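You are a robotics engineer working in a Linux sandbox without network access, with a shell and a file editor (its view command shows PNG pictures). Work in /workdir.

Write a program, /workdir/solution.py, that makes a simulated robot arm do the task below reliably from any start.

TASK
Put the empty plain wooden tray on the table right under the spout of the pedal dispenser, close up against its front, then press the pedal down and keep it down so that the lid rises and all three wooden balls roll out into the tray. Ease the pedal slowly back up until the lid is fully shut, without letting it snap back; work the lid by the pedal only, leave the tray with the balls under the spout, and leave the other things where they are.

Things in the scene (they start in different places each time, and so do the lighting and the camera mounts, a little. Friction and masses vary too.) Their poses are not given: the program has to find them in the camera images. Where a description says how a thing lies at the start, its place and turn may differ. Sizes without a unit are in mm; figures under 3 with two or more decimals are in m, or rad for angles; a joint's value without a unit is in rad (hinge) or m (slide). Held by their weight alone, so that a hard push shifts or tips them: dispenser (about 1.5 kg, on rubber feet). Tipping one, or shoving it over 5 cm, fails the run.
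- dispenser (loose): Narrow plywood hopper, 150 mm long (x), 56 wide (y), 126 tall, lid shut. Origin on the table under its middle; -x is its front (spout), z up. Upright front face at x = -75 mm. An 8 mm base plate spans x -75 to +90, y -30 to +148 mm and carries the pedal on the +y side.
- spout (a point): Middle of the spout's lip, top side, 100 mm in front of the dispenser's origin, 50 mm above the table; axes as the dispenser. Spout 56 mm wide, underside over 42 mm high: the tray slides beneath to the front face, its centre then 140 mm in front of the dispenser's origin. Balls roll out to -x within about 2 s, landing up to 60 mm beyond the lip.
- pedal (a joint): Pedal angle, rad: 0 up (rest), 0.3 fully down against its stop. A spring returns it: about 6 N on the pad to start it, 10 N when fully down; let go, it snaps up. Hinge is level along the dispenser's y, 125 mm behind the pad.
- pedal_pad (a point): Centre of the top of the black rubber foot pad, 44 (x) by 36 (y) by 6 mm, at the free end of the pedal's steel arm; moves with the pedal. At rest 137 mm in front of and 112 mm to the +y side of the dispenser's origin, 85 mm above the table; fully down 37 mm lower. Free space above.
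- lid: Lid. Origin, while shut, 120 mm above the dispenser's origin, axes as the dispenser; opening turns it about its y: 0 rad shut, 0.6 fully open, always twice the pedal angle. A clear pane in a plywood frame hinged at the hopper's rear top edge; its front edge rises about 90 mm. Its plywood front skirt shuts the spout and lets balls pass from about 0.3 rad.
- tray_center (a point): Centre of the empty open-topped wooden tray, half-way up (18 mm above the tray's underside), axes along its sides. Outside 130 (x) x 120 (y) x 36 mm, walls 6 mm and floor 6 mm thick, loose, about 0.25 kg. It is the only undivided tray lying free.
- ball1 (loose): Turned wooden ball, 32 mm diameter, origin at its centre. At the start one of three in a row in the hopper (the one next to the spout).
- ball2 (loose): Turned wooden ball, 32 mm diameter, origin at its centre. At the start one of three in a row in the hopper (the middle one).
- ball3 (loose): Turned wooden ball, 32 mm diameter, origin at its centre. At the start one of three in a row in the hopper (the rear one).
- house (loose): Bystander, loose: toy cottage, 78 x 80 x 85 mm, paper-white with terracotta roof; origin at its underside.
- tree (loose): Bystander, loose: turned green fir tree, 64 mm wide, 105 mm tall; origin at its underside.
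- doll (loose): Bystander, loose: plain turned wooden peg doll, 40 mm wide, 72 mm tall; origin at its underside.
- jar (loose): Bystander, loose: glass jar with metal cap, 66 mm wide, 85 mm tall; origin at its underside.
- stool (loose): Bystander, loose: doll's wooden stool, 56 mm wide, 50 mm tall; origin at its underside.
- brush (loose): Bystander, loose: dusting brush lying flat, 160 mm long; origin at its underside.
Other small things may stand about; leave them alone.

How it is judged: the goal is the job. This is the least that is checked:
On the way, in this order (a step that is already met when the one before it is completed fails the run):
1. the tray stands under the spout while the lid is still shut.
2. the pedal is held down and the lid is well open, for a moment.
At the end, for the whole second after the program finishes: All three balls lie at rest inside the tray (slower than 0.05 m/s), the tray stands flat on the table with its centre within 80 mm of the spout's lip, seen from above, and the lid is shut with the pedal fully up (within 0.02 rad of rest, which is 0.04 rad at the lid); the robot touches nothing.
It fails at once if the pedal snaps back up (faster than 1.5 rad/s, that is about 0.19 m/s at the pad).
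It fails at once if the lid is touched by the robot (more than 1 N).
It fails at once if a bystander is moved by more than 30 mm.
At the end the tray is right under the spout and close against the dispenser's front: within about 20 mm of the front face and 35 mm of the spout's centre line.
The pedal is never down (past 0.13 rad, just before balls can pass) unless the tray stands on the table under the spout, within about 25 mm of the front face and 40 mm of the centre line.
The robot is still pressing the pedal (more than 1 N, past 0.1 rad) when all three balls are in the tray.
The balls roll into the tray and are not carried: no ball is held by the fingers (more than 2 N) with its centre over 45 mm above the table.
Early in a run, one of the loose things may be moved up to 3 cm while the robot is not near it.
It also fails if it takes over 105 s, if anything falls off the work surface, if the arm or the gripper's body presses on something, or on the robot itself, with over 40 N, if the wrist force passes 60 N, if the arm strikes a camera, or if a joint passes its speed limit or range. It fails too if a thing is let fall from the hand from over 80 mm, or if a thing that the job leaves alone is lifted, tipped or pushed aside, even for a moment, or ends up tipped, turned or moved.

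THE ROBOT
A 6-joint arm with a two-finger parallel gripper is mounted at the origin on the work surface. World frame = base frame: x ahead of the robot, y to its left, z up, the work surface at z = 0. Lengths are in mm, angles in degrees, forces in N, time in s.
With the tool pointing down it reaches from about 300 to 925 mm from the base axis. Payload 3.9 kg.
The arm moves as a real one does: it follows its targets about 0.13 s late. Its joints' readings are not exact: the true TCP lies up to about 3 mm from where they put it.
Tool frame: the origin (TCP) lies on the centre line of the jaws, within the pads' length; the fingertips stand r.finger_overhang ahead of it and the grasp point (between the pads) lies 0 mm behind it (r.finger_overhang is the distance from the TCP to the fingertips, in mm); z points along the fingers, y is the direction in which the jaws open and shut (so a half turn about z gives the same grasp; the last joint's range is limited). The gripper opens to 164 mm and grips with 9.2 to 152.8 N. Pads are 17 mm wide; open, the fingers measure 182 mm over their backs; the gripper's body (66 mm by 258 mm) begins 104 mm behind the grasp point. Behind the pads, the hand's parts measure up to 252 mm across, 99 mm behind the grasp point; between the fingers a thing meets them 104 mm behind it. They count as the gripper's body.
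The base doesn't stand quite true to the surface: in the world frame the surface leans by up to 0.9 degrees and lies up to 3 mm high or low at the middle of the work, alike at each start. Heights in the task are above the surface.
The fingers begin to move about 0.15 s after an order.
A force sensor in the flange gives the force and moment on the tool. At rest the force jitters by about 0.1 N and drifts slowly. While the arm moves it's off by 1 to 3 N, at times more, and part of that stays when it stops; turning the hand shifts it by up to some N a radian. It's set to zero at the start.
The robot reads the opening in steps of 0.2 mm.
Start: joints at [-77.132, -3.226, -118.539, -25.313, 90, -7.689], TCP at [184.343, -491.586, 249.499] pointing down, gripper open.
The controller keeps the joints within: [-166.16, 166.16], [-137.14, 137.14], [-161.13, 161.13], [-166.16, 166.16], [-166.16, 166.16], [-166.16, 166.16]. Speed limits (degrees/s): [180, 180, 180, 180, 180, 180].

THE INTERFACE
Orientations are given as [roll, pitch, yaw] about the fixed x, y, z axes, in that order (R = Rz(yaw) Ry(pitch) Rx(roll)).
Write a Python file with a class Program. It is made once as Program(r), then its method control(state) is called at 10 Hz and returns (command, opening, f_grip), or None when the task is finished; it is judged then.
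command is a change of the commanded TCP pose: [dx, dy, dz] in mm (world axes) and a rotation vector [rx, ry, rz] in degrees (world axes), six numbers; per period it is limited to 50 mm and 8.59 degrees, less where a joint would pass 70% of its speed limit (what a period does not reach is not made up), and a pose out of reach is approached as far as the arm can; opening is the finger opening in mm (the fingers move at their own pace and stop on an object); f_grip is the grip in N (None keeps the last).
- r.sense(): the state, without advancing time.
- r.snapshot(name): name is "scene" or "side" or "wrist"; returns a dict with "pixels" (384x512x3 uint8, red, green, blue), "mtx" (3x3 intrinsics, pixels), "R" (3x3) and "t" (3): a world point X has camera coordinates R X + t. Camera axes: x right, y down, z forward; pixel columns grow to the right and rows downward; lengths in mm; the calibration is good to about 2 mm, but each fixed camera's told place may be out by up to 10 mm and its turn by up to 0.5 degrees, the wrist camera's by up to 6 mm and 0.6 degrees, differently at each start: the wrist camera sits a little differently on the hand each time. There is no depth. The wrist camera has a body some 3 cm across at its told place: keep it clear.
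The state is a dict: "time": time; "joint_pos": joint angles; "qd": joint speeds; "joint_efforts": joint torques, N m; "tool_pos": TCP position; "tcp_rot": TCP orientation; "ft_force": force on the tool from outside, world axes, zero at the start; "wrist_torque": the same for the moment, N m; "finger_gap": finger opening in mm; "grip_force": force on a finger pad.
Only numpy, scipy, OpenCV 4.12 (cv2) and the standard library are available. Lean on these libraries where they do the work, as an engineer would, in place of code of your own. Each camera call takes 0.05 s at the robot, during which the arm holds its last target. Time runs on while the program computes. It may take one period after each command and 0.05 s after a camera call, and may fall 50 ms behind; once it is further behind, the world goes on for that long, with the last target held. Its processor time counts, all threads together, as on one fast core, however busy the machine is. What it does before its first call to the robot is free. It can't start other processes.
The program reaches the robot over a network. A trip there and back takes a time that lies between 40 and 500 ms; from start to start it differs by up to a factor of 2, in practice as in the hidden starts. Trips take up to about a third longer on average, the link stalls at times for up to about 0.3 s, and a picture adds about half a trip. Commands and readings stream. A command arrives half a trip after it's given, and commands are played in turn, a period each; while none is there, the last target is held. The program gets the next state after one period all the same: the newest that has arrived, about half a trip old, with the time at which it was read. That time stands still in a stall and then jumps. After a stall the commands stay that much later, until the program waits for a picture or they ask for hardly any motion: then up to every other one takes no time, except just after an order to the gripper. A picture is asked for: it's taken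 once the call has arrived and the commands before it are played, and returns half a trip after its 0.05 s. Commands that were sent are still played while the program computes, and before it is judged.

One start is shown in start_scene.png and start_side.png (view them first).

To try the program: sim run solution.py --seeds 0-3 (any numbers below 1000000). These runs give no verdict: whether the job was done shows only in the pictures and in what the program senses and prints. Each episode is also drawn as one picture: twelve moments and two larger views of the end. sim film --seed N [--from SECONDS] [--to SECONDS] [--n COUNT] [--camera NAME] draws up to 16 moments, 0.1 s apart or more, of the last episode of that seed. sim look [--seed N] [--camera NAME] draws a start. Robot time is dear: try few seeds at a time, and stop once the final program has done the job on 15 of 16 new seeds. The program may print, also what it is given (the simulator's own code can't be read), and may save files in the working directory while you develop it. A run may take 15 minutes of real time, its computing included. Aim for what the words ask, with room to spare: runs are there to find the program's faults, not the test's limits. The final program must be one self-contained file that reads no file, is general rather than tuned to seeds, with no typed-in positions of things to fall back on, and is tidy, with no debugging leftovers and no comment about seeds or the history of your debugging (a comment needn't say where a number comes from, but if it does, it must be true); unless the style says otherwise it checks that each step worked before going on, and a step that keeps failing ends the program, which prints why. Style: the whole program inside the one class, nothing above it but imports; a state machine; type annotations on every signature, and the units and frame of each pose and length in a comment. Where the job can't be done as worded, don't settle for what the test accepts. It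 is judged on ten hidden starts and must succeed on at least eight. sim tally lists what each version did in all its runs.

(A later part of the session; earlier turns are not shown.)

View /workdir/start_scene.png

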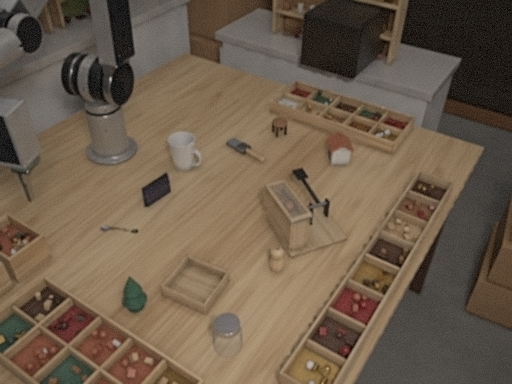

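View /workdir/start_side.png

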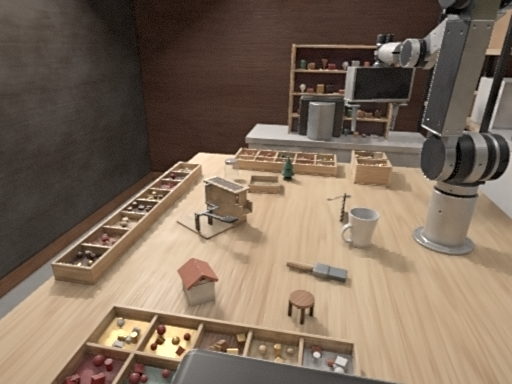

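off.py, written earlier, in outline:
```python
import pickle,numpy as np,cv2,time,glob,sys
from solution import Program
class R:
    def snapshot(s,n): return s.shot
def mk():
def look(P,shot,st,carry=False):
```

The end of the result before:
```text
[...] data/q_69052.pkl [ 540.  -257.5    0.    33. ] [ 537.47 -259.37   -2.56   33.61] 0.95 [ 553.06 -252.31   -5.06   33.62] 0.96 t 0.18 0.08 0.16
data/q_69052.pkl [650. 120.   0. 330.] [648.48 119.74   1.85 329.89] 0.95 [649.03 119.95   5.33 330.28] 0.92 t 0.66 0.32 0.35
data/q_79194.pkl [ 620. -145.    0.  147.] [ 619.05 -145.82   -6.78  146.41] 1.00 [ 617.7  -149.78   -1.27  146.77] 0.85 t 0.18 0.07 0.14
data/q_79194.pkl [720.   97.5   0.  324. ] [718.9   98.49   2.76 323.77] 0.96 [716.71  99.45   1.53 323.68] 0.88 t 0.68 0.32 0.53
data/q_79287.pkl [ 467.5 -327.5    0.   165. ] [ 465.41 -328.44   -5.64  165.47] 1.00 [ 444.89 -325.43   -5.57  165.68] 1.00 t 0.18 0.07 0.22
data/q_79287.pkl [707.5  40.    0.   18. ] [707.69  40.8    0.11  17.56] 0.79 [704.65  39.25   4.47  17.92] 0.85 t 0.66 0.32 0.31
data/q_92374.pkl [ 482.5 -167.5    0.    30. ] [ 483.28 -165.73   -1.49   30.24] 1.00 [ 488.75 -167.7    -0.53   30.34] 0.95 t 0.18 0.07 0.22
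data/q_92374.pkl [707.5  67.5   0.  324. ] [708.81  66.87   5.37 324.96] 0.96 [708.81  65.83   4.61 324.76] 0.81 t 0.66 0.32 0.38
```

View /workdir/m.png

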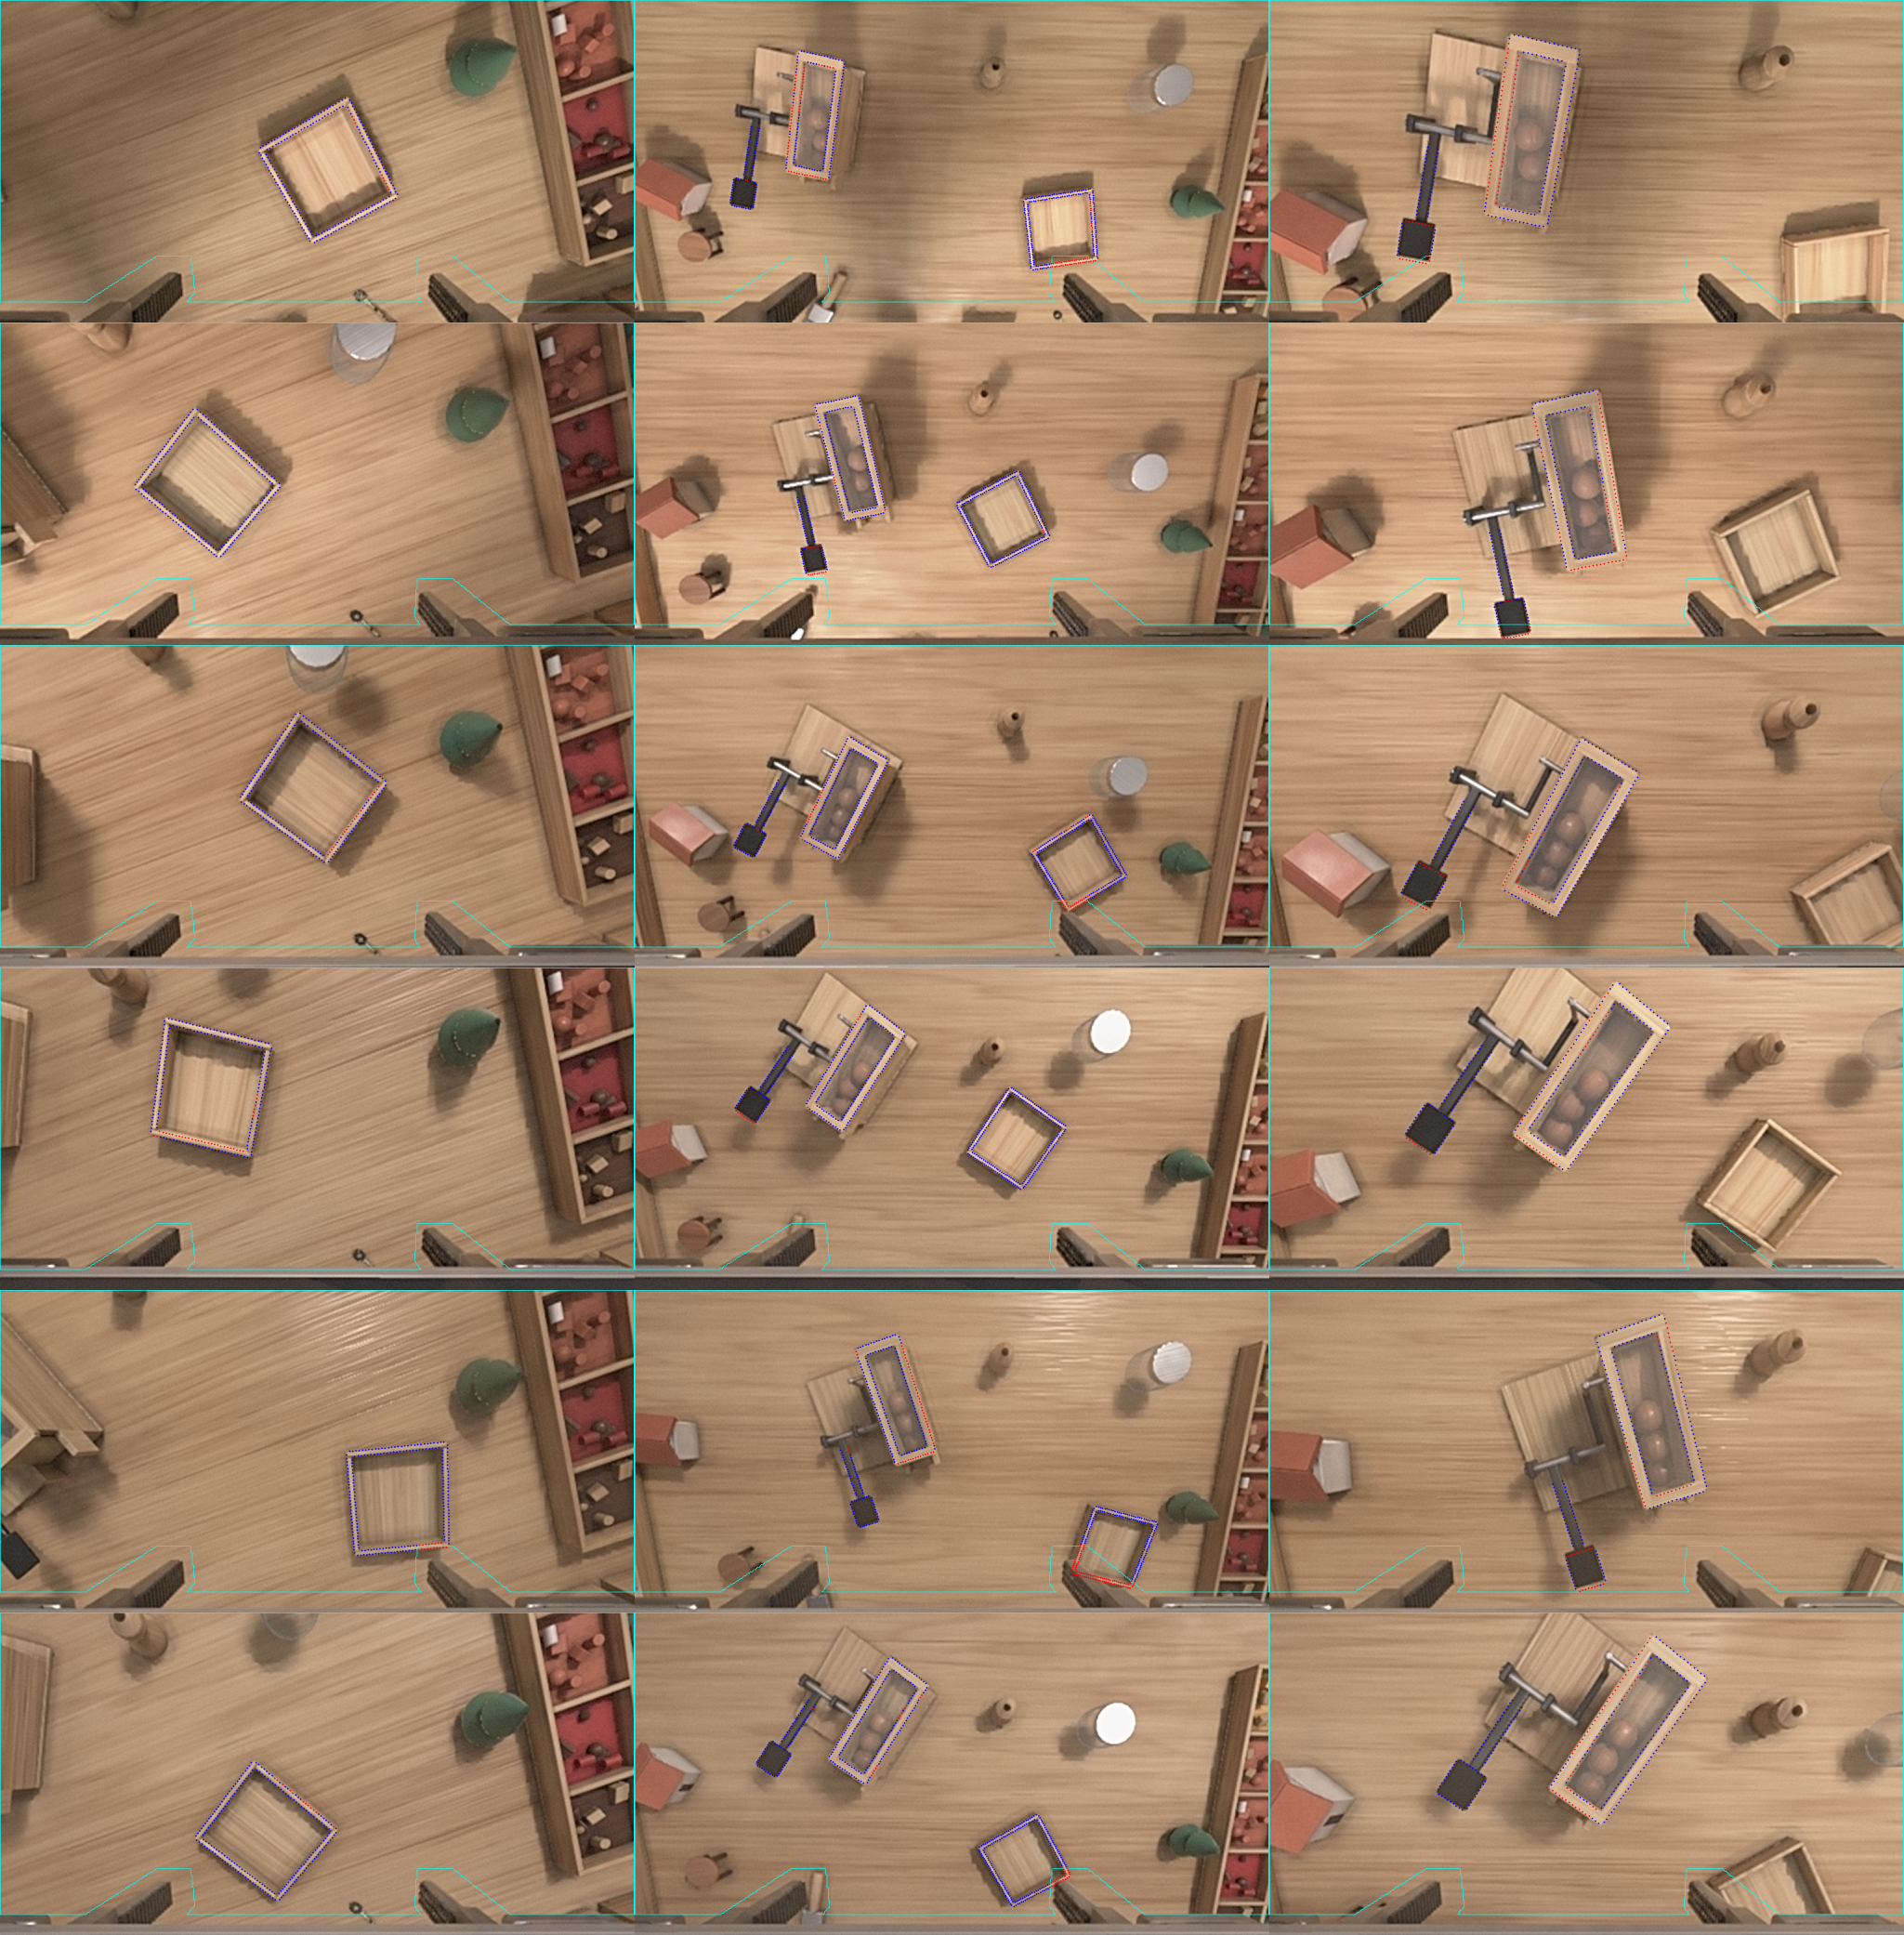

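```bash
cd /workdir; cat > bund.py <<'E'
from off import *
from scipy.optimize import least_squares
P=mk();P.MIN_SUPPORT=0;F=P.Face
def model(m):
    return P.Model((F((m[0],m[1]),(-m[2],m[2]),(m[3],m[3]),1),F((m[4],m[5]),(-m[6],m[6]),(m[7],m[7]),-1),
      F((-137.4-m[8],-137.4+m[8]),(112-m[9],112+m[9]),(85.3,78.7),-1),F((-112,-30),(112-m[10],112+m[10]),(m[11],m[12]),-1,False)),360.)
m0=np.array([-81,81,31,126,-71,69,21,126,21.5,18,6,74,63.]);m=m0.copy()
S=[]
D=pickle.load(open('data/p1.pkl','rb'));L=pickle.load(open('data/r_242dc.pkl','rb'))
S.append(([look(P,d['wrist'],d['st']) for d in D[:5]]+[look(P,s['shot'],s['st'],s['carry']) for s in (L['shots'][4],L['shots'][5])],np.array([688,-35,1,316.]),1.))
for f in sorted(glob.glob('data/q_*')):
    D=pickle.load(open(f,'rb'));V=[look(P,d['wrist'],d['st']) for d in D]
    t=P.locate(P.TRAY,V[1],P.search(P.TRAY,V[1],np.array([610,-30,0,0.]),(300,520),2.5))
    S.append((V[1:],P.search(P.DISPENSER,V[1],np.array([610,-30,0,0.]),(300,520),2.5),t.pose[2]))
N=len(S);poses=[[P.locate(P.DISPENSER,v,p).pose for v in V] for V,p,_ in S]
def pts(M,cnt):
    out=[]
    for f,c in zip(M.faces,cnt):
        for (a,b),n in zip(P.sides(f,.01*1000),c): pass
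for it in range(2):
    M=model(m);base=[a for f in M.faces for a,_ in P.sides(f,4.)];B=np.vstack(base)
    J=[]
    for k in range(len(m)):
        mm=m.copy();mm[k]+=1e-3;J.append((np.vstack([a for f in model(mm).faces for a,_ in P.sides(f,4.)])-B)/1e-3 if len(np.vstack([a for f in model(mm).faces for a,_ in P.sides(f,4.)]))==len(B) else None)
        if J[-1] is None:
            mm[k]-=2e-3;J[-1]=(np.vstack([a for f in model(mm).faces for a,_ in P.sides(f,4.)])-B)/-1e-3
    J=np.array(J);obs=[]
    for i,(V,p,_) in enumerate(S):
        for j,v in enumerate(V):
            if it: poses[i][j]=P.locate(M,v,p).pose
            s=P.match(M,v,poses[i][j],2.0);idx=[np.argmin(np.linalg.norm(B-q,axis=1)) for q in s.points];obs.append((i,s,idx))
    def res(x):
        mm=x[:13];Bm=B+np.tensordot(mm-m,J,1);r=[]
        for i,s,idx in obs:
            u=x[14+10*i:24+10*i];e=((s.pixels-P.project(s.view,u[4:],P.place(u,Bm[idx])))*s.normals).sum(1)+x[13];r.append(e/(1+(e/.5)**2)**.25)
        for i in range(N):
            u=x[14+10*i:24+10*i];r.append(u[4:]*[.5,.5,.5,5,5,5]);r.append([(u[2]-u[6]*-1-S[i][2])*1.5])
        r.append((mm-m0)*np.array([1,1,1,3,1,1,1,1,1,1,1,1,1.]))
        return np.concatenate(r)
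    x=least_squares(res,np.r_[m,0,np.concatenate([np.r_[poses[i][0],np.zeros(6)] for i in range(N)])],method='lm').x
    m=x[:13];print(m,x[13]);print(np.c_[x[14:].reshape(N,10),[s[2] for s in S]])
for s in L['shots'][5:]:
    P.mount=s['mount'];v=look(P,s['shot'],s['st']);P.tray=np.array([585.2,65.1,.3,316.4]);print(s['state'],P.count_balls(v))
E
OMP_NUM_THREADS=1 python3 bund.py
```

```text
[-83.36  80.17  31.88 126.08 -71.6   68.37  21.93 127.02  21.32  17.71   6.26  73.92  62.63] 0.13369974512780983
[[688.49 -35.17   1.05 316.23   3.26   3.72   0.    -0.1   -0.57  -0.03   1.  ]
 [695.31 155.83   2.5  348.22  -0.     0.44  -3.61   0.34   0.     0.2   -1.32]
 [671.78 104.63  -5.65  10.69   0.01   0.22  -1.83   0.17  -0.29  -0.13  -7.58]
 [650.74 120.34  -0.29 329.83  -0.     0.25  -2.15  -0.14   0.1   -0.08  -2.56]
 [714.29  99.83  -3.36 324.11  -0.     0.4   -3.23   0.45  -0.03   0.36  -6.78]
 [703.88  37.58  -2.23  17.62   0.01   0.39  -3.23   0.33  -0.31   0.06  -5.64]
 [709.93  63.92   1.21 324.99   0.01   0.3   -2.56  -0.08  -0.25  -0.09  -1.49]]
[-83.49  79.94  31.88 126.1  -71.78  68.16  22.07 126.95  21.4   17.76   6.3   73.93  62.66] 0.1648223809020265
[[688.41 -35.14   0.99 316.2    3.15   3.68   0.05  -0.1   -0.54  -0.04   1.  ]
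 [695.46 155.79   2.39 348.21  -0.     0.43  -3.51   0.35  -0.     0.16  -1.32]
 [671.41 104.4   -5.23  10.56   0.01   0.27  -2.23   0.24  -0.26  -0.19  -7.58]
 [651.   120.09  -0.34 329.87  -0.     0.25  -2.1   -0.16   0.08  -0.07  -2.56]
 [714.58  99.71  -3.32 324.13  -0.     0.4   -3.28   0.43  -0.03   0.36  -6.78]
 [704.11  37.66  -2.32  17.61   0.01   0.38  -3.15   0.33  -0.29   0.05  -5.64]
 [710.28  63.95   1.25 325.01   0.01   0.31  -2.59  -0.11  -0.24  -0.07  -1.49]]
0.32 (90, 77)
0.28 (0, 3)
0.27 (0, 83)
check_tray 3
0.71 (6, 44)
0.59 (16, 80)
0.58 (5, 5)
hold_pedal 3
0.65 (6, 44)
0.64 (1, 4)
0.62 (17, 81)
check_end 3
```

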